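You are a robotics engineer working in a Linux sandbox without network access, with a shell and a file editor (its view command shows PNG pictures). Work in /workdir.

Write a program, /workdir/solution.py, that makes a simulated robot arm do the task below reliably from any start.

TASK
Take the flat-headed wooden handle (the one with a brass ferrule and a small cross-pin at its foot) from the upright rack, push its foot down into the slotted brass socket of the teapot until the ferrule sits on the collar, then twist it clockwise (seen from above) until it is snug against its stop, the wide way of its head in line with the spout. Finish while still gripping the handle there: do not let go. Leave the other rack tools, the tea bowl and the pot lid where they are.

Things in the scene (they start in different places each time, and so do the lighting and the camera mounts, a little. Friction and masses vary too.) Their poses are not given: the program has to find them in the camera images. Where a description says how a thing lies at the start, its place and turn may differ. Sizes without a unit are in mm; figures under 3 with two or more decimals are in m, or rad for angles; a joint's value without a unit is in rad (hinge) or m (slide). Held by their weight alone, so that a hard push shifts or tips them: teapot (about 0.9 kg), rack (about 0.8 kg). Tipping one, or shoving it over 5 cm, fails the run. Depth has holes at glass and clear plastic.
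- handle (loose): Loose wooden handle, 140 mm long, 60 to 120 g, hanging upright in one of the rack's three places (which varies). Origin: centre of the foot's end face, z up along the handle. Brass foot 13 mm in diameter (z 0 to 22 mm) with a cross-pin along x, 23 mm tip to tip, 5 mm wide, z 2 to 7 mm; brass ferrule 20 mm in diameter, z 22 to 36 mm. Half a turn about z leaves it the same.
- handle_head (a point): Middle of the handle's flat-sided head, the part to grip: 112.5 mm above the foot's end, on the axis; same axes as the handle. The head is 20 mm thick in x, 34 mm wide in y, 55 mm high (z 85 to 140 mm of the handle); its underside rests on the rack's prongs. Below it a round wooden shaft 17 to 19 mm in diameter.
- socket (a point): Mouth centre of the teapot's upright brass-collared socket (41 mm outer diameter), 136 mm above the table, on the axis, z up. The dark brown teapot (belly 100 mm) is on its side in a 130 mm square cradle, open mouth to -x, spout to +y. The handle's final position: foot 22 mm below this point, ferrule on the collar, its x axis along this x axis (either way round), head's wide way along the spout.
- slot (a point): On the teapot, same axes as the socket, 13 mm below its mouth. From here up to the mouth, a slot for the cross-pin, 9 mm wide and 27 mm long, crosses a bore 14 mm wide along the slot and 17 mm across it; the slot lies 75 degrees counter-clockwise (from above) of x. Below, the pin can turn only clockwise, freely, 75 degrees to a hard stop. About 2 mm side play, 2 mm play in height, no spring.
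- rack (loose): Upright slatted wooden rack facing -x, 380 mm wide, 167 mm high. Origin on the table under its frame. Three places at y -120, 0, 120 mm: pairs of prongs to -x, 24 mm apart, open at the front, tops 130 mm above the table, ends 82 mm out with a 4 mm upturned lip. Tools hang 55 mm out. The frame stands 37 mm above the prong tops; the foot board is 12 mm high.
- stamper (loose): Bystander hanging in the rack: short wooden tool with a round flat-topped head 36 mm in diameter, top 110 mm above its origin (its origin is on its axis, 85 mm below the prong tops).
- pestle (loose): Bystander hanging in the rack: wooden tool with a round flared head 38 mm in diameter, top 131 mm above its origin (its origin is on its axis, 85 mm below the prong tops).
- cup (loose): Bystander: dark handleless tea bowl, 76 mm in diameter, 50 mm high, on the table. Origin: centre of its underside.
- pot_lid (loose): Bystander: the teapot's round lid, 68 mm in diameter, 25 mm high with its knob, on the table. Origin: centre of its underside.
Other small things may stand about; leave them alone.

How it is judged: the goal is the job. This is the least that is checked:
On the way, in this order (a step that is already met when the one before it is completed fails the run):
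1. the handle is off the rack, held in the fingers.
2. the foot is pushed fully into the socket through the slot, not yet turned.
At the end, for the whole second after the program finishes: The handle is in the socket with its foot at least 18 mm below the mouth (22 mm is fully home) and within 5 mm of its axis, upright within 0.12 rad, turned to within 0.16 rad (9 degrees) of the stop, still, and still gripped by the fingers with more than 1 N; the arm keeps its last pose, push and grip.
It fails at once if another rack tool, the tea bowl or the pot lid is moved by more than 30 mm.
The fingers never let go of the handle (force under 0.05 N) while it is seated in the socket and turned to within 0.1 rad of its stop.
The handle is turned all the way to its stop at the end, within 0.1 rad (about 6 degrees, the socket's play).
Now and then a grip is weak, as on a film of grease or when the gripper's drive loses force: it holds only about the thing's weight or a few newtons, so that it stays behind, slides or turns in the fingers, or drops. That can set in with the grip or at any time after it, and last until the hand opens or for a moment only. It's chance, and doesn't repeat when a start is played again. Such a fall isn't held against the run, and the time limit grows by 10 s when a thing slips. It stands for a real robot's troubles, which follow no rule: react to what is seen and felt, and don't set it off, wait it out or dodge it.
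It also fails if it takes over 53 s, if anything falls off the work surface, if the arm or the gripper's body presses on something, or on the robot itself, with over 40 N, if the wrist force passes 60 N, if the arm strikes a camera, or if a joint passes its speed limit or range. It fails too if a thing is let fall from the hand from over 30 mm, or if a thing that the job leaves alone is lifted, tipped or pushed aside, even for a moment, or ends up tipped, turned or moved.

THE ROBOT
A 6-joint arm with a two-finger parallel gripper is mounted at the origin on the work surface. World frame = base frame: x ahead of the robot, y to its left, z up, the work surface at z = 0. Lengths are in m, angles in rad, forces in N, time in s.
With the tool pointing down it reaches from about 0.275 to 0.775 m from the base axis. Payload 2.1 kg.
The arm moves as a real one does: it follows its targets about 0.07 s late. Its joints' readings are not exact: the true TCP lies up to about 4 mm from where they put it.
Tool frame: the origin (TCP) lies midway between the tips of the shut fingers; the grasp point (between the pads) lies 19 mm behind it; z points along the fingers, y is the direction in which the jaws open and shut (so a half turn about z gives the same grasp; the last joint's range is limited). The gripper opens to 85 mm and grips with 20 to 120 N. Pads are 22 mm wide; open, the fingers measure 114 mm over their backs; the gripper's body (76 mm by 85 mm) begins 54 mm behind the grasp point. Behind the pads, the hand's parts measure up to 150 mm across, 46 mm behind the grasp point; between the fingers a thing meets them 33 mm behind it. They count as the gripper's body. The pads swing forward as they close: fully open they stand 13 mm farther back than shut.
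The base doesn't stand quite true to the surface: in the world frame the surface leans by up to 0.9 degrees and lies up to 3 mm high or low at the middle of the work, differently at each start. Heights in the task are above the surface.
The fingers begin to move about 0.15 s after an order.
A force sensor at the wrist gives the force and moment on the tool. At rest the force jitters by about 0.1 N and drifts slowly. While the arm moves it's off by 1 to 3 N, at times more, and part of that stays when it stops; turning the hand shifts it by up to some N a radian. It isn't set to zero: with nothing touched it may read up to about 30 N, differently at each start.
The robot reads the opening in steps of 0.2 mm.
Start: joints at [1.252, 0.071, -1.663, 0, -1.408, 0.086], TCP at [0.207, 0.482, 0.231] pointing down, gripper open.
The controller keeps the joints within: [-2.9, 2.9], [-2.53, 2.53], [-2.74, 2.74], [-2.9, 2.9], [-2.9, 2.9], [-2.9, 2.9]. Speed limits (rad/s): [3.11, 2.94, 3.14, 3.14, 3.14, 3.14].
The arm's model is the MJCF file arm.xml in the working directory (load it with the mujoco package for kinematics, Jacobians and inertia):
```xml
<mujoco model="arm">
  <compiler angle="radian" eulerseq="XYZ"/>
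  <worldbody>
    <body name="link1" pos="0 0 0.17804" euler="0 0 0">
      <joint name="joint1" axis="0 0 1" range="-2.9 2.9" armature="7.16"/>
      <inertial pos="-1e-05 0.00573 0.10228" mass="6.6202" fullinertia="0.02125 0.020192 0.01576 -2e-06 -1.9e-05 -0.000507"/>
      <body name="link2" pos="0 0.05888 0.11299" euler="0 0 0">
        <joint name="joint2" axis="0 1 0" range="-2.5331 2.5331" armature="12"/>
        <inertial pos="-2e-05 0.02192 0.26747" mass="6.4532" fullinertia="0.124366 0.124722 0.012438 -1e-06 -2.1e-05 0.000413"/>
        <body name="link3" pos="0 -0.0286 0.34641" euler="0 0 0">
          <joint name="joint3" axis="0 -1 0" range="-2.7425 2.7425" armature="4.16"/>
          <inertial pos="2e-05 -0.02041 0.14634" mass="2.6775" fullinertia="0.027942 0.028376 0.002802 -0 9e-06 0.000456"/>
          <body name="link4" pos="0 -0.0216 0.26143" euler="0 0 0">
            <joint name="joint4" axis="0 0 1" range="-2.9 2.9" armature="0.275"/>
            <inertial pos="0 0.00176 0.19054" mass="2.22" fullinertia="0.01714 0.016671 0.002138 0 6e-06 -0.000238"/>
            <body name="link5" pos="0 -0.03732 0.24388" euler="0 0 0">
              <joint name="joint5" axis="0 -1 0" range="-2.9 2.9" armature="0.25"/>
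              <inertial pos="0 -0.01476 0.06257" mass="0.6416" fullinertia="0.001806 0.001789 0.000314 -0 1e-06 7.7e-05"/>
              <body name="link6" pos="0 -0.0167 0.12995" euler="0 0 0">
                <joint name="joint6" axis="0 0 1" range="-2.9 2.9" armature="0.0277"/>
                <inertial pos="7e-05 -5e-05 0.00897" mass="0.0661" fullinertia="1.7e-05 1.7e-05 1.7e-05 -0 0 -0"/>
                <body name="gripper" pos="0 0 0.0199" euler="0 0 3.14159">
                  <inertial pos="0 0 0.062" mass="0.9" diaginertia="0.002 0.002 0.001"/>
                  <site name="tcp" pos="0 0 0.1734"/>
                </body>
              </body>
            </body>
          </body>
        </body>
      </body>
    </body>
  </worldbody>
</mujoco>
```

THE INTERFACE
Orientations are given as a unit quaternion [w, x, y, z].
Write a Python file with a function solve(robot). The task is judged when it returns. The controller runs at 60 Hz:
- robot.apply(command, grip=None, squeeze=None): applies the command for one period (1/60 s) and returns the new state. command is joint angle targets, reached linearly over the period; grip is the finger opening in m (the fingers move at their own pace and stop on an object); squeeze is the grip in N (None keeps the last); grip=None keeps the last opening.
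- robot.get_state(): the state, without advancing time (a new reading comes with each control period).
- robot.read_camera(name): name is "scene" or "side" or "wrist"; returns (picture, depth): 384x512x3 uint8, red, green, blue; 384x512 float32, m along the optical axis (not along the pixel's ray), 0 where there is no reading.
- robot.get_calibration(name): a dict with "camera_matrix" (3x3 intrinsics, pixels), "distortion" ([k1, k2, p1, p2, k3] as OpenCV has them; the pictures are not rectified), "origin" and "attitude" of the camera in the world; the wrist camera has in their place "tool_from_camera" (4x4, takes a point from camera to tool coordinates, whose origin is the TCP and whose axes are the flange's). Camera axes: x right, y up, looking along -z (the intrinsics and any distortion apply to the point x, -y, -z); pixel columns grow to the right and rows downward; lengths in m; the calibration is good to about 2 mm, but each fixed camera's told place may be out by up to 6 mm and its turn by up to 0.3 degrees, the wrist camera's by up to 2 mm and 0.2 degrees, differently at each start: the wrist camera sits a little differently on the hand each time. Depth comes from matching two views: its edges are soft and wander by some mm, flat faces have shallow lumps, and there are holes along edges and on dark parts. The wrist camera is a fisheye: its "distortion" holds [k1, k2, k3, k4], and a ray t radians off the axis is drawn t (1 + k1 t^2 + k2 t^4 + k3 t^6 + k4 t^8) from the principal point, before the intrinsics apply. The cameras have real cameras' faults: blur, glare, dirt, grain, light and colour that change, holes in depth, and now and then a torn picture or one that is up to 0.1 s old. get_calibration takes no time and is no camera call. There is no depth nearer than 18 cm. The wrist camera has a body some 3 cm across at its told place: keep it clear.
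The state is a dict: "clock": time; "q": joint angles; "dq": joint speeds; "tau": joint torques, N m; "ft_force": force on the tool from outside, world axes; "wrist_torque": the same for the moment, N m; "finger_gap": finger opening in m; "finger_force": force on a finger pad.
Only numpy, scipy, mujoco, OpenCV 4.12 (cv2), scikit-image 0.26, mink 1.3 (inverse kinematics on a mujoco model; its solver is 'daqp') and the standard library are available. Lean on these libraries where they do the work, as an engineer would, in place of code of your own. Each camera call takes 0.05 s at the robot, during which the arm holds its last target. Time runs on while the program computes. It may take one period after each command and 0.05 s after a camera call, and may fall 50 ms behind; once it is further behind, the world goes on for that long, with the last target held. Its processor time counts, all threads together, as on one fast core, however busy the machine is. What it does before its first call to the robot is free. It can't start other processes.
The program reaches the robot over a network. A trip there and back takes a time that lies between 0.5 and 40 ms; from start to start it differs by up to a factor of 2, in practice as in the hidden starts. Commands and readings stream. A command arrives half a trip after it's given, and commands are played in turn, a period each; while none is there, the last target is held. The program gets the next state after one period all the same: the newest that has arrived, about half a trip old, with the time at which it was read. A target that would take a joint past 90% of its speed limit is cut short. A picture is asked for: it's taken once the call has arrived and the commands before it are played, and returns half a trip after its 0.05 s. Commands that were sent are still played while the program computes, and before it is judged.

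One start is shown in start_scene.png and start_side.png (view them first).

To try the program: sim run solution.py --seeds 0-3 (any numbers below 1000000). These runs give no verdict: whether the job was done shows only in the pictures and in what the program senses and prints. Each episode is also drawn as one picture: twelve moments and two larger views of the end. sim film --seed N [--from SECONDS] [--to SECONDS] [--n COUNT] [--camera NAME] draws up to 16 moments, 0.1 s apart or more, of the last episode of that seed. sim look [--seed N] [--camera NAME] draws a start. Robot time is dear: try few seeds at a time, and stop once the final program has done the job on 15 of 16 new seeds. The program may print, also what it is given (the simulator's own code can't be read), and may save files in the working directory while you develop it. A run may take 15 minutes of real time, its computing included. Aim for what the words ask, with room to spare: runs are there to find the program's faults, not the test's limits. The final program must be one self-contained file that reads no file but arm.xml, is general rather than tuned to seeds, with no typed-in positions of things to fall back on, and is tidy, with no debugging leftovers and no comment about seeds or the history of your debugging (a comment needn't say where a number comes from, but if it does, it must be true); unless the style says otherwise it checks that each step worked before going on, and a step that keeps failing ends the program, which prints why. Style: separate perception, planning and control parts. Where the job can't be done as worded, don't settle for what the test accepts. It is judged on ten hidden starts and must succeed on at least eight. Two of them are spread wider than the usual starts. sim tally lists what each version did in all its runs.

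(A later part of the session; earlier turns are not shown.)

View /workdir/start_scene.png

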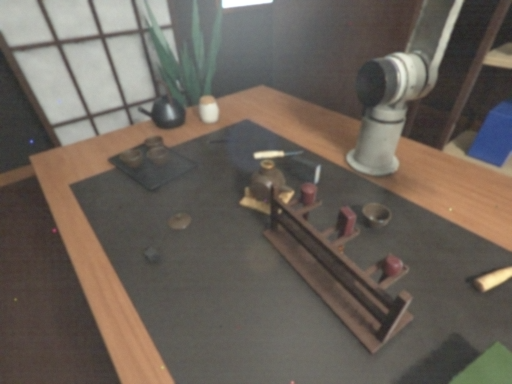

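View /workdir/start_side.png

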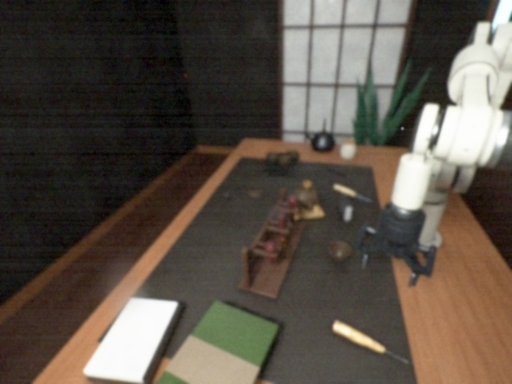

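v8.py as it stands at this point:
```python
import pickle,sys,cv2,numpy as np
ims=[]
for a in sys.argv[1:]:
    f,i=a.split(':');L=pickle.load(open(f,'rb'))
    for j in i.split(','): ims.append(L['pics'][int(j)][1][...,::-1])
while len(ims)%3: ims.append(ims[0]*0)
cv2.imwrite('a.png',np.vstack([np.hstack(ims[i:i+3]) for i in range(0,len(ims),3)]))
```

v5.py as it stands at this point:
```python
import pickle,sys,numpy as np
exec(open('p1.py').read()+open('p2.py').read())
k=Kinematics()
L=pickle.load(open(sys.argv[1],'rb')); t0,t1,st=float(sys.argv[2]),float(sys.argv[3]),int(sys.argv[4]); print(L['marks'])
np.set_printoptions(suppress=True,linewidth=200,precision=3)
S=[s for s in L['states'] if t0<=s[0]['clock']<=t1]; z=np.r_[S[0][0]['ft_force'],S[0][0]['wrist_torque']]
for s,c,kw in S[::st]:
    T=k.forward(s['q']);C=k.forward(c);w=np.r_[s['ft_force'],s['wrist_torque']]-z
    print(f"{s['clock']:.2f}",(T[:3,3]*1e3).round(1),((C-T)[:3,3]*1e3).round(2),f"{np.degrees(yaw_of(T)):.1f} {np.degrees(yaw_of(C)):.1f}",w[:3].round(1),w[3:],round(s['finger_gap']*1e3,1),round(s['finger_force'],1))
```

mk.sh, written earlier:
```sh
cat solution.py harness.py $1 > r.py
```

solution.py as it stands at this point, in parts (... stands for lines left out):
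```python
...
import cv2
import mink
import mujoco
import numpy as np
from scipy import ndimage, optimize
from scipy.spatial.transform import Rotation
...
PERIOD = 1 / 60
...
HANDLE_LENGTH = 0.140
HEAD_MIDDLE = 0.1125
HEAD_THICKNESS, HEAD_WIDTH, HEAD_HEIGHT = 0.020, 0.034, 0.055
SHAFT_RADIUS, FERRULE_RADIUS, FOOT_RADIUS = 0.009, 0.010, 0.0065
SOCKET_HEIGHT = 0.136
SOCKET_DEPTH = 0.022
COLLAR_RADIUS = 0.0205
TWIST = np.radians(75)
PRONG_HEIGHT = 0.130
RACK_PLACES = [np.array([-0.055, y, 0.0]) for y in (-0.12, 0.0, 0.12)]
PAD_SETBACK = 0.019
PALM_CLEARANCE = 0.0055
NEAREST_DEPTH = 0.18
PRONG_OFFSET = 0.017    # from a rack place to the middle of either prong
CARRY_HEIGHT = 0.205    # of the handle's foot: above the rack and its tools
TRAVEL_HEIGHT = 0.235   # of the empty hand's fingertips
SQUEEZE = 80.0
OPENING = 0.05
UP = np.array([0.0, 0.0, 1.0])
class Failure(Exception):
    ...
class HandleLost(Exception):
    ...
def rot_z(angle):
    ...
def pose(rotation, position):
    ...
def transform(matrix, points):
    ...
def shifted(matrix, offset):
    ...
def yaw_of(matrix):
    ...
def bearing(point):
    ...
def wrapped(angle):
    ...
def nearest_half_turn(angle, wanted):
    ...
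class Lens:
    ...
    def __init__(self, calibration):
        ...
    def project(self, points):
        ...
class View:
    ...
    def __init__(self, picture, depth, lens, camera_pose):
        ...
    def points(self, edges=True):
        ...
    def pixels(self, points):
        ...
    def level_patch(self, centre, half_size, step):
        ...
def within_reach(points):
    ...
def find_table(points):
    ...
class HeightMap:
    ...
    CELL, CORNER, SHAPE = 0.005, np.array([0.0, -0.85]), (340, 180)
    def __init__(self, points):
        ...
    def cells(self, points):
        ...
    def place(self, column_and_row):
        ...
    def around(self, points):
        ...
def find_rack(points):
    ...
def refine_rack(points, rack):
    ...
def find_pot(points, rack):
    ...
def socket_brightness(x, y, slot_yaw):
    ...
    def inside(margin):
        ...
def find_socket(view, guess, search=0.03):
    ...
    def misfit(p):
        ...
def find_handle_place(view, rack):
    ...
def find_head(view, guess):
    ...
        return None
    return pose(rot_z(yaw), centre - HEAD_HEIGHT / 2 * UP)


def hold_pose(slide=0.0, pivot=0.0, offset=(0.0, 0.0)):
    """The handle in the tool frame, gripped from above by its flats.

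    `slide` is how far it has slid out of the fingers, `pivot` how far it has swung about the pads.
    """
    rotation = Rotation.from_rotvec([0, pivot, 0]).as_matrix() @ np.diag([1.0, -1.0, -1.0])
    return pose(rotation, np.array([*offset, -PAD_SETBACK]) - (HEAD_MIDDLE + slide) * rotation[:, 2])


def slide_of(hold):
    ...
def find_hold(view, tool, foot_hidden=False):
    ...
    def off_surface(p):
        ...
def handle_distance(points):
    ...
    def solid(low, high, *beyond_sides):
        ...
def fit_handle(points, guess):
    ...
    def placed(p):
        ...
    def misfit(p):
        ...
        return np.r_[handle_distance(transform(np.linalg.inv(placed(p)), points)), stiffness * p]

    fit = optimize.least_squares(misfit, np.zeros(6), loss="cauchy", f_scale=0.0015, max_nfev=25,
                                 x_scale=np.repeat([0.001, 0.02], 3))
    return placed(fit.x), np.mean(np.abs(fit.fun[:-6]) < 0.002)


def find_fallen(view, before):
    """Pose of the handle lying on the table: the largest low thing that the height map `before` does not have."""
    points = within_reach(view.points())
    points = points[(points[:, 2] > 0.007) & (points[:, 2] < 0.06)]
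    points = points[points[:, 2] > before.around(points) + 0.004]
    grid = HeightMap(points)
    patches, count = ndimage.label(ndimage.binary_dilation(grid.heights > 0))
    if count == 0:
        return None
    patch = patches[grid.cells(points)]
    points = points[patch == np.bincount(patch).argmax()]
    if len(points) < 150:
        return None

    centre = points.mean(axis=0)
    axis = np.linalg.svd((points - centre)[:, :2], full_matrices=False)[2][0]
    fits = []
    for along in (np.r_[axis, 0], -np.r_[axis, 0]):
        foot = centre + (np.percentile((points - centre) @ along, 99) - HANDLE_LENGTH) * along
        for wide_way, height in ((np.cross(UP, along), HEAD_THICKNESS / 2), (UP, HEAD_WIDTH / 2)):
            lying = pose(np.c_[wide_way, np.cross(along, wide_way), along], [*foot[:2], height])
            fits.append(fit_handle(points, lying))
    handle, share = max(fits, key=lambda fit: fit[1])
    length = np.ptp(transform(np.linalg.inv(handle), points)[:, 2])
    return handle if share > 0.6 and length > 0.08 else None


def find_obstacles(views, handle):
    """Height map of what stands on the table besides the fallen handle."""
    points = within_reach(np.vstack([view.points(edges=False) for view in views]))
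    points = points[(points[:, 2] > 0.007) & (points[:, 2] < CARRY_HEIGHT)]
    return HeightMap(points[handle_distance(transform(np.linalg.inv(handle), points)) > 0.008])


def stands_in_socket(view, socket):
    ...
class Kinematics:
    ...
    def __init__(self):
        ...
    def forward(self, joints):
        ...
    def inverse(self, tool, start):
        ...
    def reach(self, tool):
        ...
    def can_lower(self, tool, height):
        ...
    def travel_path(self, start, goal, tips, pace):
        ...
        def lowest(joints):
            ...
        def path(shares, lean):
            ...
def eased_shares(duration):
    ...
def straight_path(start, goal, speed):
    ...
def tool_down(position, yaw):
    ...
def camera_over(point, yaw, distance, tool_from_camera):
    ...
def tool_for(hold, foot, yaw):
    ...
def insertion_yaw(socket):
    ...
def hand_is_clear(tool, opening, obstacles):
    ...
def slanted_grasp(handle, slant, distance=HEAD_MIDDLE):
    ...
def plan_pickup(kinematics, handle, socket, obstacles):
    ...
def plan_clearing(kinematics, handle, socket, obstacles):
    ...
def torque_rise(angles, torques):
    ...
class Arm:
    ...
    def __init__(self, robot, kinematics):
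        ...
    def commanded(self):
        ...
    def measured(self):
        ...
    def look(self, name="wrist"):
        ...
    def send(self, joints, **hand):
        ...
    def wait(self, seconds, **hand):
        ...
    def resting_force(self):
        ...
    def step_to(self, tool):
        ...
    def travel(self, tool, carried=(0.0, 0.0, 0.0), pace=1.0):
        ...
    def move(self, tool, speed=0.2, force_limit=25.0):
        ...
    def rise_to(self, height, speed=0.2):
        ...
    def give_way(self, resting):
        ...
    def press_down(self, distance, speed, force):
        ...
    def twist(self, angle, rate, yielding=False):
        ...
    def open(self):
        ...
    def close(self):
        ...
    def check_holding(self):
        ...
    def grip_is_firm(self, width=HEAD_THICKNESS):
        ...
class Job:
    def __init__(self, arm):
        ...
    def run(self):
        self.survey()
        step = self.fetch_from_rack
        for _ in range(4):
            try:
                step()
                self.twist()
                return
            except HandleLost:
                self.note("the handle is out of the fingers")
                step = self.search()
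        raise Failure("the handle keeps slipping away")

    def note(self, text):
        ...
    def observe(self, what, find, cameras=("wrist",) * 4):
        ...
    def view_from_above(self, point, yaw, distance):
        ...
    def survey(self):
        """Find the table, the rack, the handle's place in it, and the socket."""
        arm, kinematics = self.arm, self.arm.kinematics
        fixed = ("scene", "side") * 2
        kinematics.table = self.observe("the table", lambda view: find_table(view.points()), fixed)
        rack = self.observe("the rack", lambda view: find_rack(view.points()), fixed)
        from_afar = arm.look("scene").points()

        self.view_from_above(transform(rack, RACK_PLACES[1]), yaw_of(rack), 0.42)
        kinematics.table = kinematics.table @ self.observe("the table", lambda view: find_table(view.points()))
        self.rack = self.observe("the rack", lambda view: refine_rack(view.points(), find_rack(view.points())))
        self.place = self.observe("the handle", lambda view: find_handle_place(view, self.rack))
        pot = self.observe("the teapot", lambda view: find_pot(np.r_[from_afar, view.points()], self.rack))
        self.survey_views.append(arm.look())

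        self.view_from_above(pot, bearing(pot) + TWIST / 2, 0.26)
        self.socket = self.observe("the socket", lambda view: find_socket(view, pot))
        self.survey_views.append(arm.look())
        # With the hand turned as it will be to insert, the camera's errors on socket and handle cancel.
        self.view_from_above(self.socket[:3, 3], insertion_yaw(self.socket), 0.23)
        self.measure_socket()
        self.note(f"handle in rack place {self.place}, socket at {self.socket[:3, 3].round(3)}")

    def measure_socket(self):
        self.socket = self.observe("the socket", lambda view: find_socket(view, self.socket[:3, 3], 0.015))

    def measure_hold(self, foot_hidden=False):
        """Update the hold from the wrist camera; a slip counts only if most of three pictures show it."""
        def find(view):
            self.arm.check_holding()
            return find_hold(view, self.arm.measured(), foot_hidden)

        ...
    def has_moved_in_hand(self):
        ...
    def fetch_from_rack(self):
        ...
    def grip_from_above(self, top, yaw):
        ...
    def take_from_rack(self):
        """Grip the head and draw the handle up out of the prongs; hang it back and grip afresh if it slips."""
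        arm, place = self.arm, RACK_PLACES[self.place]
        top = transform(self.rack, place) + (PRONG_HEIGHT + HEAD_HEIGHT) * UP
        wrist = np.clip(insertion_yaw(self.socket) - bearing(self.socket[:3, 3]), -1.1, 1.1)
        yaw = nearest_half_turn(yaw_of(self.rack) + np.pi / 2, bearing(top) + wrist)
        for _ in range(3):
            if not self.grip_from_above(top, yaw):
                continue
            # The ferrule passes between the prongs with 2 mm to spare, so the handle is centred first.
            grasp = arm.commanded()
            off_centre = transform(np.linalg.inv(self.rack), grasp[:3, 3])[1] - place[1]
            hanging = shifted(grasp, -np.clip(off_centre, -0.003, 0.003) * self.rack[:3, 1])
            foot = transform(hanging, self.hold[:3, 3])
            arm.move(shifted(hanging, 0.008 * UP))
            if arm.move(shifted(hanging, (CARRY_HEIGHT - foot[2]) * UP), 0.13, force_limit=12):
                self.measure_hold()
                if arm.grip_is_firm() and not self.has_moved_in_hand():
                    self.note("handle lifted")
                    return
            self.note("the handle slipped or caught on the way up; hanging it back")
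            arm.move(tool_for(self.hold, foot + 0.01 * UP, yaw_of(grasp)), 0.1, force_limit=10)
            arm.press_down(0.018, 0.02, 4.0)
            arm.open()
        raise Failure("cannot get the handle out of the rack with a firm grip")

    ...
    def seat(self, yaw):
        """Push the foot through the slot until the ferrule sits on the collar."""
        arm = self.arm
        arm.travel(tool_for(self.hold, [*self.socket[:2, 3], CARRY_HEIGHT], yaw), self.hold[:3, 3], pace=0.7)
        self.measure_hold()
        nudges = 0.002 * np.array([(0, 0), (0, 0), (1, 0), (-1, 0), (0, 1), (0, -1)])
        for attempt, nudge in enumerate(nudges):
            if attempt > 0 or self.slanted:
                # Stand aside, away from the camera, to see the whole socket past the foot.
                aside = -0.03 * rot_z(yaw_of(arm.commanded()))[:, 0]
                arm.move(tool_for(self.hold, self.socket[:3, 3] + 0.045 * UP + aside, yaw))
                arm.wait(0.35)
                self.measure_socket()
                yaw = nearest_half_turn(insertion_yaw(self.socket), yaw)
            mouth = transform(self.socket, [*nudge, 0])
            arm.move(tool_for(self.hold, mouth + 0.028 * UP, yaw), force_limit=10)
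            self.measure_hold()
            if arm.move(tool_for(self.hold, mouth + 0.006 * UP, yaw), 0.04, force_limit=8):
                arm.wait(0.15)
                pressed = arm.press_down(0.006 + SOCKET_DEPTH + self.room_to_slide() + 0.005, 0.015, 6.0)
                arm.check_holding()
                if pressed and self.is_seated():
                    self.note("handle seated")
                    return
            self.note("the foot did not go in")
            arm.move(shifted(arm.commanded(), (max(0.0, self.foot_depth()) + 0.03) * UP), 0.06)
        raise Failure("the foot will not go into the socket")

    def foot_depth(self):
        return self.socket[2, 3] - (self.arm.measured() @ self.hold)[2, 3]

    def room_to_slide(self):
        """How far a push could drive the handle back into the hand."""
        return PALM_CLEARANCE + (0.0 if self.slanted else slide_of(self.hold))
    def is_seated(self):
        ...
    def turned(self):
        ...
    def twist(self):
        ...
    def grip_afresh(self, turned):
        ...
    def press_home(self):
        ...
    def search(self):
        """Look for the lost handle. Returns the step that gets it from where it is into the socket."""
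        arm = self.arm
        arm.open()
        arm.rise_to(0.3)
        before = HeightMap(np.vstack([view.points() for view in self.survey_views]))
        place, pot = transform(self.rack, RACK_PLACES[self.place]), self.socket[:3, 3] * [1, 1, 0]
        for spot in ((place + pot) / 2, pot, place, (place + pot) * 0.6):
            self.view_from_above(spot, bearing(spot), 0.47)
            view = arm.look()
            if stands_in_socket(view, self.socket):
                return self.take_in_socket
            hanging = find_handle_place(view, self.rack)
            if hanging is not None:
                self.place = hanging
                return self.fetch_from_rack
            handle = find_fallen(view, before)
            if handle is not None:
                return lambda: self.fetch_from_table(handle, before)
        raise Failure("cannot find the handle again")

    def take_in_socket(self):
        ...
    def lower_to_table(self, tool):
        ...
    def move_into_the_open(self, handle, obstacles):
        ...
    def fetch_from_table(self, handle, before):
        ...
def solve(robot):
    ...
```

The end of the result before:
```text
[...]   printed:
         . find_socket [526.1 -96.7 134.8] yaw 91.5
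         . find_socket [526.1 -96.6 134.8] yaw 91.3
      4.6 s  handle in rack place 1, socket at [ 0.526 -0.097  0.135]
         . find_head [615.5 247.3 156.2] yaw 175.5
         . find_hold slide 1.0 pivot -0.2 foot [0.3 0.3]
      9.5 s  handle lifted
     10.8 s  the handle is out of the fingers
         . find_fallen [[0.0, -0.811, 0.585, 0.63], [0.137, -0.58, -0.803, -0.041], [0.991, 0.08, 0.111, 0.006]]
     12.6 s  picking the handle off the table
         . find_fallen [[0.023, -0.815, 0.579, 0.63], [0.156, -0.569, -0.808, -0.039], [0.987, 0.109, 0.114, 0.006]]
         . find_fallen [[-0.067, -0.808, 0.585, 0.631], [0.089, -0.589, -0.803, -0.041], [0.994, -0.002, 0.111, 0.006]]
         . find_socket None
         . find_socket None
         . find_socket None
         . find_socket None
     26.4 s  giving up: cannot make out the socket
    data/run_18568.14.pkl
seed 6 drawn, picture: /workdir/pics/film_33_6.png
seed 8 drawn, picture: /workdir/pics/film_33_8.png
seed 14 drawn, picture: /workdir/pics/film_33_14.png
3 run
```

```bash
cd /workdir; python v8.py data/run_18539.44.pkl:-3 data/run_18543.76.pkl:-6 data/run_18568.14.pkl:-3
```

View /workdir/a.png

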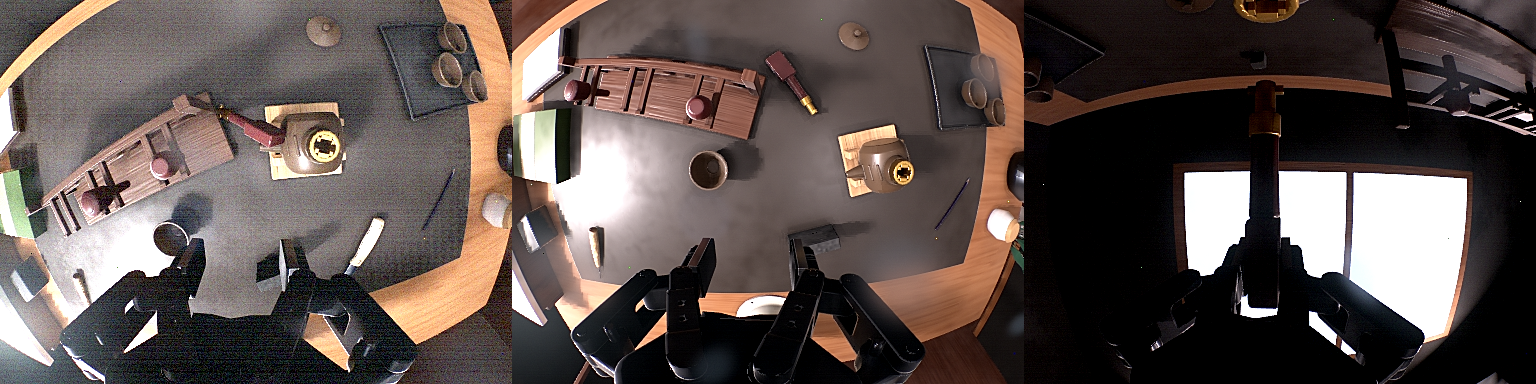

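```bash
cd /workdir; python - <<'E'
s=open('solution.py').read()
def rep(a,b):
    global s
    assert s.count(a)==1,(s.count(a),a); s=s.replace(a,b)
rep("np.vstack([view.points() for view in self.survey_views])","np.vstack([view.points(edges=False) for view in self.survey_views])")
rep("""    points = within_reach(view.points())
    points = points[(points[:, 2] > 0.007) & (points[:, 2] < 0.06)]""","""    points = within_reach(view.points(edges=False))
    points = points[(points[:, 2] > 0.007) & (points[:, 2] < 0.06)]""")
a=s.index("        nudges = 0.002");b=s.index("            mouth = transform(self.socket, [*nudge, 0])")
s=s[:a]+'''        aims = [np.zeros(3)] * (1 if self.slanted else 2) + [0.0025 * rot_z(a)[:, 0] for a in np.radians(RETRY_BEARINGS)]
        for attempt, aim in enumerate(aims):
            if attempt == (0 if self.slanted else 1):
                self.look_past_foot(yaw)
                yaw = nearest_half_turn(insertion_yaw(self.socket), yaw)
'''+s[b:]
rep("transform(self.socket, [*nudge, 0])","transform(self.socket, aim)")
rep('''        aims = [np.zeros(3)] * (1 if self.slanted else 2) + [0.0025 * rot_z(a)[:, 0] for a in np.radians(RETRY_BEARINGS)]
''','''        ring = [0.0025 * rot_z(angle)[:, 0] for angle in np.radians([0, 180, 60, 240, 120, 300])]
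        aims = [np.zeros(3)] * (1 if self.slanted else 2) + ring
''')
rep('''    def foot_depth(self):''','''    def look_past_foot(self, yaw):
        """Stand aside and measure the socket again; a hand that lies nearly level cannot see it."""
        arm = self.arm
        aside = -0.03 * rot_z(yaw_of(arm.commanded()))[:, 0]
        arm.move(tool_for(self.hold, self.socket[:3, 3] + 0.045 * UP + aside, yaw))
        arm.wait(0.35)
        socket = find_socket(arm.look(), self.socket[:3, 3], 0.015)
        if socket is not None:
            self.socket = socket

    def foot_depth(self):''')
rep('''        self.measure_socket()
        self.note(f"handle in''','''        self.socket = self.observe("the socket", lambda view: find_socket(view, self.socket[:3, 3], 0.015))
        self.note(f"handle in''')
rep('''    def measure_socket(self):
        self.socket = self.observe("the socket", lambda view: find_socket(view, self.socket[:3, 3], 0.015))

''','')
open('solution.py','w').write(s)
E
cat > t4.py <<'E'
import pickle,sys,glob
from solution import *
for f in sorted(glob.glob('data/run_*')):
    L=pickle.load(open(f,'rb'))
    t=[m[1] for m in L['marks'] if 'out of the f' in m[0]]
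    if not t: continue
    lens=Lens(L['cal']['wrist']);V=[View(p[1],p[2],lens,p[3]) for p in L['pics']]
    before=HeightMap(np.vstack([V[7].points(False),V[9].points(False)]))
    print(f,[(None if (h:=find_fallen(v,before)) is None else (h[:3,3]*1e3).round().tolist()) for v,p in zip(V,L['pics']) if p[0]=='wrist' and t[0]+.5<p[4]['clock']<t[0]+6.5])
E
python t4.py
```

```text
data/run_18144.42.pkl [[525.0, -119.0, 9.0], [525.0, -117.0, 9.0], [525.0, -118.0, 9.0], [525.0, -118.0, 10.0]]
data/run_18147.81.pkl [[684.0, -419.0, 10.0], [684.0, -416.0, 10.0], [684.0, -417.0, 10.0], [685.0, -417.0, 10.0]]
data/run_18200.28.pkl [[330.0, -306.0, 9.0], [330.0, -305.0, 9.0], [331.0, -305.0, 9.0]]
data/run_18235.90.pkl [[186.0, -386.0, 8.0], [187.0, -384.0, 7.0], [188.0, -384.0, 8.0]]
data/run_18392.50.pkl [[514.0, -145.0, 10.0], [514.0, -144.0, 9.0], [514.0, -144.0, 9.0], [514.0, -144.0, 9.0]]
data/run_18392.80.pkl [[480.0, -140.0, 8.0], [479.0, -140.0, 9.0], [479.0, -139.0, 9.0], [479.0, -140.0, 9.0]]
data/run_18398.64.pkl [None, [544.0, -79.0, 6.0], None, None, None]
data/run_18539.44.pkl [None, None, None, None]
data/run_18543.76.pkl [[513.0, -113.0, 9.0], [514.0, -112.0, 9.0], None, None, None]
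data/run_18568.14.pkl [[629.0, -40.0, 6.0], [630.0, -40.0, 5.0], [630.0, -40.0, 6.0], [630.0, -41.0, 6.0]]
```

```bash
cd /workdir; cat > t5.py <<'E'
import pickle,sys,glob
from solution import *
import solution
_f=fit_handle
def ff(p,g):
    r=_f(p,g);print('  ',len(p),round(r[1],2),np.ptp(transform(np.linalg.inv(r[0]),p)[:,2]).round(3));return r
solution.fit_handle=ff
L=pickle.load(open('data/run_18398.64.pkl','rb'));lens=Lens(L['cal']['wrist']);V=[View(p[1],p[2],lens,p[3]) for p in L['pics']]
before=HeightMap(np.vstack([V[7].points(False),V[9].points(False)]))
for v in V[-6:-3]: print(find_fallen(v,before) is not None)
E
python t5.py
```

```text
   256 0.72 0.055
   256 0.96 0.055
   256 0.72 0.055
   256 0.96 0.055
False
   557 0.67 0.136
   557 0.65 0.136
   557 0.78 0.136
   557 0.95 0.136
True
   1432 0.46 0.365
   1432 0.33 0.364
   1432 0.28 0.366
   1432 0.22 0.364
False
```

```bash
cd /workdir; python - <<'E'
s=open('solution.py').read()
a=s.index("def find_fallen");b=s.index("def find_obstacles")
s=s[:a]+'''def fit_lying_handle(points):
    """Pose of a handle, lying flat or on edge, that accounts for `points`; or None."""
    centre = points.mean(axis=0)
    axis = np.r_[np.linalg.svd((points - centre)[:, :2], full_matrices=False)[2][0], 0]
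    if not 0.08 < np.ptp(points @ axis) < 0.22:
        return None
    fits = []
    for along in (axis, -axis):
        foot = centre + (np.percentile((points - centre) @ along, 99) - HANDLE_LENGTH) * along
        for wide_way, height in ((np.cross(UP, along), HEAD_THICKNESS / 2), (UP, HEAD_WIDTH / 2)):
            lying = pose(np.c_[wide_way, np.cross(along, wide_way), along], [*foot[:2], height])
            fits.append(fit_handle(points, lying))
    handle, share = max(fits, key=lambda fit: fit[1])
    return handle if share > 0.7 else None


def find_fallen(view, before):
    """Pose of the handle lying on the table, sought among the low things that the height map `before` lacks."""
    points = within_reach(view.points(edges=False))
    points = points[(points[:, 2] > 0.007) & (points[:, 2] < 0.06)]
    points = points[points[:, 2] > before.around(points) + 0.004]
    grid = HeightMap(points)
    patch = ndimage.label(ndimage.binary_dilation(grid.heights > 0))[0][grid.cells(points)]
    sizes = np.bincount(patch)
    for label in np.argsort(-sizes)[:3]:
        handle = fit_lying_handle(points[patch == label]) if sizes[label] > 150 else None
        if handle is not None:
            return handle
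    return None


'''+s[b:]
open('solution.py','w').write(s)
E
python t4.py | tail -4
cat > inj2.py <<'E'
_I={}
def inject(rec,c,k):
    if 'JOB' not in globals() or 'done' in _I: return k
    a=JOB.arm; t=a.state['clock']; z=a.measured()[2,3]; names=[x[0] for x in _LOG['marks']]
    mode=_I.setdefault('mode',MODES[int(np.argmin(np.abs(np.array(KEYS)-JOB.socket[1,3])))])
    lifted='handle lifted' in names; seated='handle seated' in names
    if mode=='behind': go=a.state['finger_force']>50 and z>.15
    if mode=='socket': go=lifted and z<.222 and np.linalg.norm(a.measured()[:2,3]-JOB.socket[:2,3])<.01
    if mode=='weak': go=seated and JOB.turned()>1.2
    if mode=='carry': go=lifted and np.linalg.norm(a.measured()[:2,3]-JOB.socket[:2,3])<.2
    if go and 't' not in _I: _I['t']=t; print('INJECT',mode,t)
    if 't' in _I:
        if mode=='weak':
            if k.get('grip')==OPENING: _I['done']=1; return k
            return dict(squeeze=20.)
        if t-_I['t']<.3: return dict(grip=.028)
        _I['done']=1; return dict(grip=0.)
    return k
KEYS=[-.273,-.253,-.204,-.237,-.097,-.215];MODES=['behind','socket','weak','carry','carry','carry']
E
sh mk.sh inj2.py; sim run r.py --seeds 10,11,12,8,14,7
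```

```text
data/run_18398.64.pkl [None, [544.0, -79.0, 6.0], [543.0, -80.0, 6.0], [543.0, -80.0, 6.0], [543.0, -80.0, 6.0]]
data/run_18539.44.pkl [None, None, None, None]
data/run_18543.76.pkl [[513.0, -113.0, 9.0], [514.0, -112.0, 9.0], None, [512.0, -114.0, 9.0], [512.0, -114.0, 9.0]]
data/run_18568.14.pkl [[629.0, -40.0, 6.0], [630.0, -40.0, 5.0], [630.0, -40.0, 6.0], [630.0, -41.0, 6.0]]
seed 10: ran (44.9 s, 1.53 s of it while the program computed)
  peaks (forces smoothed over 0.04 s; joint_speed as a share of its limit): {'wrist_N': 16.17, 'joint_speed': 0.75}
  printed:
         . find_socket [ 439.9 -272.9  134.6] yaw 57.6
         . find_socket [ 441.3 -272.7  134.5] yaw 58.6
      5.1 s  handle in rack place 1, socket at [ 0.441 -0.273  0.134]
         . find_head [586.4 117.6 155.9] yaw -172.7
    INJECT behind 9.4167
     10.4 s  the handle is out of the fingers
         . find_head [586.  117.8 156.2] yaw -174.0
         . find_hold slide 2.0 pivot -0.4 foot [ 0.7 -1.5]
     17.7 s  the handle slipped or caught on the way up; hanging it back
         . find_head [575.6 117.1 156.4] yaw -173.1
         . find_hold slide 8.0 pivot 0.3 foot [-0.9 -1.4]
         . find_hold slide 8.0 pivot 0.4 foot [-0.8 -1.4]
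         . find_hold slide 8.0 pivot 0.4 foot [-1.  -1.5]
     26.0 s  the handle slipped or caught on the way up; hanging it back
         . find_head [576.8 116.6 156.2] yaw -173.9
         . find_hold slide -2.0 pivot -0.2 foot [ 0.4 -1.3]
     33.7 s  handle lifted
         . find_hold slide 1.0 pivot -0.6 foot [ 1.  -0.9]
         . find_hold slide 1.0 pivot -0.6 foot [ 1.1 -1.1]
     39.3 s  handle seated
         . depth 22.1
     43.4 s  done: snug against the stop after 77 degrees
         . depth 22.1
    data/run_18824.27.pkl
seed 11: ran (24.73 s, 1.64 s of it while the program computed)
  peaks (forces smoothed over 0.04 s; joint_speed as a share of its limit): {'wrist_N': 14.01, 'joint_speed': 0.75}
  printed:
         . find_socket [ 345.9 -254.2  133.3] yaw 52.9
         . find_socket [ 345.8 -253.3  133.4] yaw 52.9
      5.2 s  handle in rack place 0, socket at [ 0.346 -0.253  0.133]
         . find_head [529.5  17.7 156.6] yaw 176.5
         . find_hold slide 1.0 pivot -0.4 foot [ 0.7 -0.1]
     10.5 s  handle lifted
         . find_hold slide 1.0 pivot -0.3 foot [0.5 0.1]
         . find_hold slide 1.0 pivot -0.3 foot [0.5 0.1]
    INJECT socket 14.8083
     15.5 s  the foot did not go in
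         . depth 13.0
         . find_socket [ 345.8 -252.9  133.4] yaw 53.5
         . find_hold slide 10.0 pivot -0.4 foot [0.9 0.4]
         . find_hold slide 7.0 pivot -0.1 foot [0.5 0.6]
         . find_hold slide 8.0 pivot 0.0 foot [0.1 0.2]
     20.6 s  handle seated
         . depth 20.9
     20.6 s  the handle slipped in the fingers
     23.2 s  giving up: the handle does not rest on the collar
    data/run_18771.38.pkl
seed 12: ran (21.4 s, 0.95 s of it while the program computed)
  peaks (forces smoothed over 0.04 s; joint_speed as a share of its limit): {'wrist_N': 12.31, 'joint_speed': 0.75}
  printed:
         . find_socket [ 419.2 -202.8  134.8] yaw 60.3
         . find_socket [ 419.7 -203.8  134.8] yaw 60.2
      5.2 s  handle in rack place 1, socket at [ 0.42  -0.204  0.135]
         . find_head [491.   80.9 156.3] yaw -178.4
         . find_hold slide -1.0 pivot 0.0 foot [ 0.1 -0.3]
     10.4 s  handle lifted
         . find_hold slide 1.0 pivot -0.3 foot [ 0.6 -0.2]
         . find_hold slide 1.0 pivot -0.0 foot [ 0.3 -0.1]
     15.7 s  handle seated
         . depth 22.3
    INJECT weak 18.6417
     19.9 s  done: snug against the stop after 77 degrees
         . depth 22.2
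    data/run_18736.01.pkl
seed 8: ran (48.12 s, 1.81 s of it while the program computed)
  peaks (forces smoothed over 0.04 s; joint_speed as a share of its limit): {'wrist_N': 12.24, 'joint_speed': 0.75}
  printed:
         . find_socket [ 418.2 -236.9  133.5] yaw 87.9
         . find_socket [ 418.4 -236.7  133.4] yaw 87.3
      5.2 s  handle in rack place 1, socket at [ 0.418 -0.237  0.133]
         . find_head [564.1 182.9 156.6] yaw 155.6
         . find_hold slide -2.0 pivot -0.1 foot [ 0.1 -0.7]
     10.2 s  handle lifted
    INJECT carry 11.2583
     12.0 s  the handle is out of the fingers
         . find_fallen [[0.934, 0.182, -0.308, 0.507], [-0.32, 0.043, -0.946, -0.061], [-0.159, 0.982, 0.099, 0.008]]
     13.8 s  picking the handle off the table
         . find_fallen [[0.932, 0.185, -0.311, 0.508], [-0.323, 0.035, -0.946, -0.062], [-0.164, 0.982, 0.093, 0.009]]
     15.1 s  moving the handle into the open
         . find_fallen [[-0.868, 0.0, -0.497, 0.732], [-0.497, 0.006, 0.868, -0.13], [0.003, 1.0, -0.005, 0.01]]
         . find_socket None
     37.0 s  handle seated
         . depth 20.7
         . find_head [ 418.9 -236.1  223.7] yaw -93.7
     46.6 s  done: snug against the stop after 77 degrees
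         . depth 22.2
    data/run_18795.43.pkl
seed 14: ran (17.77 s, 1.08 s of it while the program computed)
  peaks (forces smoothed over 0.04 s; joint_speed as a share of its limit): {'wrist_N': 2.47, 'joint_speed': 0.73}
  printed:
         . find_socket [526.2 -96.7 134.7] yaw 91.3
         . find_socket [526.1 -96.6 134.8] yaw 91.5
      4.6 s  handle in rack place 1, socket at [ 0.526 -0.097  0.135]
         . find_head [615.4 246.9 156.1] yaw 177.4
         . find_hold slide -1.0 pivot -0.2 foot [0.5 0. ]
      9.6 s  handle lifted
    INJECT carry 10.5083
     11.2 s  the handle is out of the fingers
         . find_fallen None
         . find_fallen None
         . find_fallen None
         . find_fallen None
     16.3 s  giving up: cannot find the handle again
    data/run_18794.83.pkl
seed 7: ran (39.33 s, 1.62 s of it while the program computed)
  peaks (forces smoothed over 0.04 s; joint_speed as a share of its limit): {'wrist_N': 12.35, 'joint_speed': 0.75}
  printed:
         . find_socket [ 418.4 -214.9  133.6] yaw 62.0
         . find_socket [ 419.2 -215.3  133.7] yaw 61.7
      5.3 s  handle in rack place 1, socket at [ 0.419 -0.215  0.134]
         . find_head [601.4 116.7 156.5] yaw -171.1
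         . find_hold slide 1.0 pivot 0.2 foot [-0.4 -0.6]
     10.5 s  handle lifted
    INJECT carry 11.5583
     12.4 s  the handle is out of the fingers
         . find_fallen [[0.986, -0.015, 0.166, 0.509], [0.166, -0.017, -0.986, -0.156], [0.018, 1.0, -0.015, 0.01]]
     14.2 s  picking the handle off the table
         . find_fallen [[0.985, -0.002, 0.172, 0.509], [0.172, -0.014, -0.985, -0.156], [0.004, 1.0, -0.013, 0.009]]
         . find_fallen [[0.986, -0.012, 0.165, 0.509], [0.165, -0.012, -0.986, -0.157], [0.014, 1.0, -0.01, 0.01]]
         . find_socket [ 418.1 -215.3  134. ] yaw 61.9
     28.4 s  handle seated
         . depth 21.1
         . find_head [ 419.4 -215.7  224. ] yaw -118.3
     37.9 s  done: snug against the stop after 78 degrees
         . depth 22.5
    data/run_18875.51.pkl
seed 7 drawn, picture: /workdir/pics/film_39_7.png
seed 8 drawn, picture: /workdir/pics/film_39_8.png
seed 10 drawn, picture: /workdir/pics/film_39_10.png
seed 11 drawn, picture: /workdir/pics/film_39_11.png
seed 12 drawn, picture: /workdir/pics/film_39_12.png
seed 14 drawn, picture: /workdir/pics/film_39_14.png
6 run
```

```bash
cd /workdir; python v5.py data/run_18824.27.pkl 15.8 28 12 | cut -c1-150; python v5.py data/run_18771.38.pkl 20 23.3 6| cut -c1-150; python v5.py data/run_18736.01.pkl 18.5 20 12| cut -c1-150;  python v8.py data/run_18794.83.pkl:-6,-1 data/run_18771.38.pkl:-2
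```

View /workdir/a.png

```text
[('handle in rack place 1, socket at [ 0.441 -0.273  0.134]', 5.0083), ('the handle is out of the fingers', 10.3333), ('the handle slipped or caught o
15.81 [587.3 117.1 138.8] [ 0.4  -0.11  0.72] -83.9 -84.0 [0. 0. 0.] [0. 0. 0.] 49.9 0.0
16.01 [587.6 117.2 139.4] [ 0.17 -0.19  0.13] -83.9 -84.0 [-0.1  0.   0.2] [ 0.01  -0.004 -0.001] 34.2 0.0
16.21 [587.8 117.2 139.6] [-0.05 -0.24 -0.08] -83.9 -84.0 [-0.1  0.1 -0.8] [ 0.013 -0.013  0.007] 19.2 78.8
16.41 [587.3 117.1 142.9] [ 0.53 -0.07  4.35] -83.9 -84.0 [-0.7  0.5 -1.4] [ 0.004  0.03  -0.001] 19.6 34.5
16.61 [588.  117.1 149.1] [-0.11 -0.16  1.9 ] -83.9 -84.0 [-0.3  0.5 -1. ] [ 0.009  0.004 -0.   ] 19.6 27.6
16.81 [587.5 116.8 164.4] [ 0.64  0.05 10.14] -84.0 -84.0 [ 0.   1.1 -1.5] [0.006 0.006 0.002] 19.6 27.6
17.01 [588.4 116.7 204.8] [ 0.23 -0.17 13.37] -83.9 -84.0 [-0.   0.6 -1.5] [ 0.007 -0.003  0.009] 19.6 27.6
17.21 [589.4 116.5 253.2] [-0.13 -0.23 11.06] -83.9 -84.0 [-0.2  1.7 -0.1] [ 0.004  0.007 -0.009] 19.6 27.6
17.41 [590.1 116.4 289.4] [-0.47 -0.23  4.36] -83.9 -84.0 [0.2 0.3 1. ] [0.005 0.004 0.002] 19.6 27.6
17.61 [589.9 116.2 301.6] [-0.17 -0.07 -0.78] -84.0 -84.0 [-0.6  0.  -0.7] [ 0.001  0.006 -0.004] 19.6 27.6
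18.02 [589.6 116.1 300.5] [ 0.03  0.01 -1.9 ] -84.0 -84.0 [-0.1  0.3 -0.3] [-0.     0.021 -0.   ] 19.6 27.6
18.23 [589.6 116.  290.2] [-0.28  0.19 -5.53] -84.0 -84.0 [-0.1 -0.4 -0.6] [ 0.005 -0.004  0.001] 19.6 27.6
18.43 [589.  115.9 266.2] [-0.32  0.58 -9.39] -84.0 -84.0 [-0.3  0.3 -0.1] [0.004 0.002 0.005] 19.6 27.6
18.62 [588.  116.2 231.2] [ -0.12   0.6  -10.7 ] -84.0 -84.0 [-0.1  0.4 -1.5] [0.018 0.002 0.007] 19.6 27.6
18.82 [586.9 116.5 194.5] [ 0.16  0.68 -8.99] -84.0 -84.0 [-0.3  0.6 -1.9] [0.003 0.003 0.001] 19.6 27.6
19.02 [586.3 116.8 165.9] [ 0.25  0.58 -5.1 ] -84.0 -84.0 [-0.4  0.8 -1.3] [ 0.016  0.006 -0.001] 19.6 27.6
19.23 [586.2 117.2 151.7] [ 0.11  0.28 -1.26] -84.0 -84.0 [-0.1 -0.2 -1. ] [ 0.006  0.005 -0.003] 19.6 27.6
19.43 [586.4 117.4 149.7] [-0.14  0.13 -0.15] -84.0 -84.0 [-0.2  0.1 -0.7] [ 0.001 -0.001 -0.003] 19.6 27.6
19.62 [586.6 117.5 148.1] [-0.34  0.   -1.82] -84.0 -84.0 [-0.5  0.2 -0.6] [ 0.008  0.007 -0.004] 19.6 27.6
19.82 [586.2 117.5 143.4] [-0.03  0.05 -1.14] -84.0 -84.0 [-0.   0.3 -0.3] [ 0.015  0.01  -0.002] 19.6 27.6
20.02 [586.2 117.5 139.4] [-0.03  0.02 -1.15] -84.0 -84.0 [-0.9 -0.6  2.3] [-0.017  0.067 -0.002] 19.6 27.8
20.23 [586.3 117.6 135.8] [-0.21 -0.02 -1.5 ] -84.0 -84.0 [-0.6  0.   2.7] [0.001 0.085 0.007] 19.8 27.6
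20.43 [586.2 117.6 131.7] [-0.14  0.   -0.11] -84.0 -84.0 [0.4 0.5 2.4] [ 0.023 -0.114 -0.002] 19.8 27.6
20.62 [586.4 117.7 131.3] [-0.34 -0.1   0.29] -84.0 -84.0 [ 1.3  0.3 -0.8] [ 0.03  -0.306 -0.01 ] 35.5 0.7
20.82 [585.8 117.6 131.3] [0.29 0.05 2.67] -84.0 -84.0 [ 0.9 -0.4  0.4] [-0.043 -0.1    0.016] 49.9 0.2
21.02 [584.8 117.3 152.3] [ 1.73  0.07 16.2 ] -83.9 -84.0 [-0.1  0.2 -0.2] [-0.004 -0.005  0.001] 49.9 0.0
21.23 [586.9 118.  203.3] [ 0.13 -0.86  9.63] -83.9 -84.0 [-0.2 -0.5  1.1] [0.013 0.005 0.006] 49.9 0.0
21.43 [587.5 117.8 223.3] [-0.3  -0.44 -0.84] -83.9 -83.9 [-0.3  0.1  0.4] [ 0.001 -0.    -0.001] 49.9 0.0
21.62 [586.9 138.7 235.2] [ 0.14 22.97 11.68] -82.5 -80.8 [-0.7 -1.  -1.4] [-0.133 -0.008 -0.006] 49.9 0.0
21.82 [584.3 196.  264.6] [-0.4  -0.91  0.67] -78.3 -78.5 [-0.1  2.6  0.9] [ 0.124  0.051 -0.026] 49.9 0.0
22.02 [583.8 194.4 264.3] [0.09 0.7  1.03] -78.5 -78.5 [-0.1  0.  -0.2] [-0.057  0.025 -0.025] 49.9 0.0
22.32 [583.9 194.  264.9] [-0.09  0.9   0.25] -78.6 -78.5 [-0.3  0.2  0.4] [-0.043  0.021 -0.023] 49.9 0.0
22.52 [583.2 186.7 257.3] [ -0.74 -10.1   -7.32] -78.9 -79.6 [-0.1  1.2  0.5] [ 0.024  0.028 -0.025] 49.9 0.0
22.73 [579.9 149.4 227. ] [ -0.29 -12.06  -9.48] -81.2 -81.9 [ 0.   0.3 -0.1] [-0.031  0.017 -0.017] 49.9 0.0
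22.93 [577.5 117.9 202.2] [ 0.62 -1.41 -1.9 ] -83.1 -83.1 [-0.2 -0.9 -0.9] [-0.075  0.011 -0.001] 49.9 0.0
23.12 [578.4 116.1 199.6] [-0.41 -0.08 -4.06] -83.2 -83.1 [-0.3  0.1  1.3] [-0.001  0.013 -0.009] 49.9 0.0
23.32 [578.3 116.7 177.1] [ -0.71  -0.51 -11.79] -83.1 -83.1 [-0.7 -0.5  0.9] [-0.001  0.016 -0.001] 49.9 0.0
23.52 [576.5 116.3 143.6] [ 0.83  0.02 -2.58] -83.1 -83.1 [-0.6  0.7 -0.6] [-0.003  0.005 -0.005] 49.9 0.0
23.73 [576.9 116.4 138.9] [ 0.46 -0.06  0.92] -83.1 -83.1 [-0.   0.1 -0.1] [-0.003  0.011 -0.004] 49.9 0.0
23.93 [577.1 116.5 139.6] [ 0.22 -0.13  0.18] -83.1 -83.1 [-0.3  0.3  0. ] [-0.     0.011 -0.007] 41.8 0.0
24.12 [577.4 116.5 139.9] [-0.08 -0.21 -0.1 ] -83.1 -83.1 [ 0.2  0.2 -0.6] [ 0.002 -0.019 -0.002] 19.2 78.8
24.32 [577.2 116.4 140.6] [ 0.22 -0.46  4.4 ] -83.1 -83.1 [ 0.2  0.1 -1.4] [0.018 0.017 0.002] 19.5 57.1
24.52 [578.2 116.  149.2] [-0.69 -0.23 -0.09] -83.1 -83.1 [-0.3  0.1 -0.8] [ 0.002  0.002 -0.008] 19.9 11.5
24.73 [577.  115.6 158. ] [0.71 0.09 8.58] -83.1 -83.1 [ 0.1  0.  -1.6] [-0.014 -0.003 -0.013] 19.9 11.5
24.93 [578.  115.5 193.4] [ 0.28 -0.11 12.95] -83.1 -83.1 [ 0.4  0.5 -1. ] [ 0.     0.01  -0.013] 19.2 83.3
25.12 [578.8 115.4 241.6] [-0.01 -0.24 12.2 ] -83.1 -83.1 [ 0.1  0.5 -1.6] [-0.008  0.001 -0.01 ] 19.2 83.3
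25.32 [579.7 115.2 282.6] [-0.38 -0.31  6.2 ] -83.1 -83.1 [-0.1 -0.3 -0.4] [-0.001  0.006 -0.008] 19.2 83.3
25.52 [579.7 115.1 300.6] [-0.25 -0.19  0.05] -83.1 -83.1 [0.3 0.2 0.1] [-0.004  0.006 -0.012] 19.2 83.3
26.21 [579.4 114.9 300.9] [ 0.01  0.   -0.98] -83.1 -83.1 [-0.2  0.2 -0.8] [-0.003 -0.006 -0.008] 19.2 83.3
26.41 [579.5 114.7 293.6] [-0.31  0.16 -5.03] -83.2 -83.1 [-0.2 -0.1  0.2] [ 0.006  0.008 -0.007] 19.2 83.3
26.61 [578.9 114.5 271.3] [-0.33  0.51 -9.07] -83.2 -83.1 [ 0.4  0.1 -0.9] [ 0.003  0.007 -0.004] 19.2 83.3
26.81 [577.8 114.7 236.9] [ -0.09   0.38 -10.62] -83.2 -83.1 [-0.1  0.2 -0.9] [ 0.01   0.004 -0.003] 19.2 83.3
27.01 [576.7 114.8 200.1] [ 0.23  0.43 -8.86] -83.2 -83.1 [-0.7 -0.3 -0.7] [0.017 0.006 0.006] 19.2 83.3
27.21 [576.1 115.  171.8] [ 0.35  0.34 -4.68] -83.2 -83.1 [ 0.   0.5 -0.7] [0.011 0.012 0.002] 19.2 83.3
27.41 [576.1 115.2 159.1] [ 0.15  0.11 -0.84] -83.1 -83.1 [-0.5  0.3 -1.5] [ 0.008  0.006 -0.002] 19.2 83.3
27.61 [576.3 115.3 157.9] [-0.08  0.   -0.08] -83.1 -83.1 [-0.2  0.5 -0.6] [ 0.011  0.012 -0.009] 19.2 83.3
27.81 [576.4 115.4 155.5] [-0.24 -0.04 -1.68] -83.1 -83.1 [ 0.   0.4 -0.3] [ 0.023  0.022 -0.004] 19.2 83.3
[('handle in rack place 0, socket at [ 0.346 -0.253  0.133]', 5.1417), ('handle lifted', 10.4667), ('the foot did not go in', 15.4917), ('handle seate
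20.00 [ 345.1 -250.3  218.3] [-0.1  -0.16 -0.84] -36.5 -36.5 [0. 0. 0.] [0. 0. 0.] 19.2 78.0
20.10 [ 345.1 -250.3  216.8] [-0.09 -0.15 -0.84] -36.5 -36.5 [ 0.1 -0.2 -0.1] [ 0.006 -0.006 -0.006] 19.2 78.0
20.20 [ 345.1 -250.3  215.3] [-0.07 -0.12 -0.84] -36.5 -36.5 [ 0.5 -0.1  0.5] [ 0.004 -0.001  0.004] 19.2 78.0
20.30 [ 345.1 -250.4  213.8] [-0.04 -0.09 -0.83] -36.5 -36.5 [ 0.  -0.1  0.1] [ 0.001 -0.002  0.007] 19.2 78.0
20.40 [ 345.1 -250.4  212.3] [-0.03 -0.06 -0.83] -36.5 -36.5 [ 0.2 -0.5  0.3] [-0.001  0.001  0.   ] 19.2 78.0
20.50 [ 345.2 -250.6  211.8] [-0.16  0.09 -0.87] -36.5 -36.5 [-1.6  1.9 12.8] [0.508 0.315 0.011] 19.2 79.5
20.60 [ 345.3 -250.7  211.9] [-0.23  0.16 -0.88] -36.5 -36.5 [-1.5  1.6 12.9] [0.418 0.312 0.004] 19.2 79.5
20.70 [ 345.3 -250.7  211.8] [-0.22  0.16 -0.86] -36.5 -36.5 [-1.3  1.4 12.6] [0.42  0.318 0.003] 19.2 79.5
20.80 [ 345.3 -250.7  211.9] [-0.22  0.16 -0.87] -36.5 -36.5 [-1.4  1.7 12.8] [ 0.429  0.318 -0.   ] 19.2 79.5
20.90 [ 345.3 -250.6  211.8] [-0.22  0.15 -0.86] -36.5 -36.5 [-1.7  1.5 12.7] [0.419 0.31  0.005] 19.2 79.5
21.00 [ 345.3 -250.7  211.4] [-0.24  0.18 -0.38] -36.5 -36.5 [-0.1 -0.1  1.4] [-0.002 -0.018  0.003] 27.5 0.0
21.10 [ 345.  -250.5  210.9] [0.01 0.03 0.07] -36.5 -36.5 [-0.1 -0.   0.9] [ 0.007 -0.004  0.01 ] 42.4 0.0
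21.20 [ 345.  -250.6  210.8] [ 0.    0.   -1.59] -36.5 -36.5 [0.2 0.1 1.3] [ 0.004 -0.005  0.007] 49.9 0.0
21.30 [ 345.6 -251.   207. ] [-0.49  0.2  -4.02] -36.5 -36.5 [ 1.  -0.2  1.6] [-0.004 -0.021 -0.002] 49.9 0.0
21.40 [ 344.4 -250.5  201.7] [ 0.67 -0.32  0.99] -36.5 -36.5 [-0.1 -0.2  0.3] [ 0.008  0.004 -0.005] 49.9 0.0
21.50 [ 344.5 -250.5  201.5] [ 0.64 -0.29  1.2 ] -36.5 -36.5 [0.3 0.  1.2] [-0.001 -0.005  0.001] 49.9 0.0
21.60 [ 344.6 -250.6  201.7] [ 0.49 -0.2   1.01] -36.5 -36.5 [-0.  -0.4  0.9] [ 0.003 -0.005  0.   ] 48.7 0.0
21.70 [ 344.8 -250.7  202.1] [ 0.31 -0.1   0.68] -36.5 -36.5 [-0.2 -0.1  0.9] [-0.005 -0.008  0.01 ] 34.2 0.0
21.80 [ 344.9 -250.7  202.4] [ 0.17 -0.03  0.36] -36.5 -36.5 [0.6 2.1 5. ] [ 0.184 -0.033  0.006] 19.5 38.6
21.90 [ 345.  -250.8  202.6] [0.08 0.04 0.13] -36.5 -36.5 [ 0.  -0.1  0.1] [ 0.003 -0.001  0.006] 19.2 79.2
22.00 [ 345.  -250.8  202.6] [0.08 0.04 0.13] -36.5 -36.5 [-0.3  0.2  0.5] [ 0.001 -0.007  0.001] 19.2 79.2
22.10 [ 345.1 -250.8  202.6] [ 0.01  0.06 -0.53] -36.5 -36.5 [-0.  -0.1  0.1] [0.001 0.007 0.002] 19.8 21.8
22.20 [ 345.6 -251.1  202.5] [-0.44  0.31 -1.4 ] -36.5 -36.5 [-0.1  0.1  1.9] [ 0.024  0.031 -0.   ] 19.8 18.1
22.30 [ 345.6 -251.1  201.7] [-0.48  0.33 -1.67] -36.5 -36.5 [-0.4  0.2  2.3] [-0.02   0.035  0.005] 19.8 18.0
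22.40 [ 345.5 -251.   200.5] [-0.33  0.23 -1.43] -36.5 -36.5 [0.1 0.  2.6] [ 0.023 -0.     0.005] 19.8 18.0
22.50 [ 345.3 -251.   199.1] [-0.18  0.14 -1.06] -36.5 -36.5 [ 0.4 -0.   2.6] [ 0.03  -0.02  -0.001] 19.8 18.0
22.60 [ 345.2 -250.9  197.9] [-0.11  0.08 -0.82] -36.5 -36.5 [0.  0.1 2.6] [ 0.048 -0.029 -0.003] 19.8 18.0
22.70 [ 345.2 -250.9  196.8] [-0.06  0.06 -0.71] -36.5 -36.5 [ 0.4 -0.   2.6] [ 0.037 -0.015  0.003] 19.8 18.0
22.80 [ 345.2 -250.9  195.7] [-0.04  0.04 -0.65] -36.5 -36.5 [ 0.3 -0.1  2.8] [ 0.026 -0.019  0.003] 19.8 18.0
22.90 [ 345.2 -250.9  194.7] [-0.03  0.02 -0.62] -36.5 -36.5 [ 0.  -0.3  2.4] [ 0.016 -0.007  0.009] 19.8 18.0
23.00 [ 345.2 -250.9  193.7] [-0.01 -0.01 -0.59] -36.5 -36.5 [-0.2 -0.1  2.8] [0.009 0.001 0.003] 19.8 18.0
23.10 [ 345.2 -250.9  192.7] [-0.02 -0.01 -0.59] -36.5 -36.5 [ 0.1 -0.3  2.5] [-0.008  0.003  0.002] 19.8 18.0
23.20 [ 345.2 -250.9  191.6] [-0.01 -0.02 -0.57] -36.5 -36.5 [-0.2 -0.4  2.6] [-0.017  0.015 -0.008] 19.8 18.0
[('handle in rack place 1, socket at [ 0.42  -0.204  0.135]', 5.1083), ('handle lifted', 10.3917), ('handle seated', 15.725), ('done: snug against the
18.51 [ 418.2 -202.3  209.3] [-0.51  0.17 -0.77] -96.8 -97.3 [0. 0. 0.] [0. 0. 0.] 19.2 79.8
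18.71 [ 418.2 -202.3  209.3] [-0.5   0.17 -0.76] -98.6 -99.1 [ 0.2 -0.4  0.7] [-0.101  0.061  0.018] 19.2 79.8
18.91 [ 418.2 -202.4  209.3] [-0.47  0.28 -0.77] -100.3 -100.8 [-0.4 -1.2 -0.2] [-0.286  0.112  0.021] 19.2 79.8
19.11 [ 418.1 -202.5  209.4] [-0.42  0.41 -0.8 ] -102.0 -102.5 [-0.7 -2.  -0.7] [-0.484  0.182  0.028] 19.2 79.8
19.31 [ 418.1 -202.7  209.4] [-0.36  0.54 -0.8 ] -103.7 -104.2 [-0.9 -2.3 -1.6] [-0.657  0.276  0.018] 19.2 79.6
19.51 [ 418.  -202.9  209.4] [-0.31  0.57 -0.81] -105.4 -105.9 [-0.9 -2.7 -2.1] [-0.75   0.31   0.015] 19.2 79.6
19.71 [ 417.9 -203.1  209.4] [-0.28  0.59 -0.8 ] -107.0 -107.1 [-0.4 -2.3 -1.9] [-0.534  0.13   0.13 ] 19.2 79.5
19.91 [ 417.9 -203.1  209.4] [-0.29  0.59 -0.81] -107.0 -107.1 [-0.2 -2.2 -2.1] [-0.523  0.134  0.135] 19.2 79.5
```

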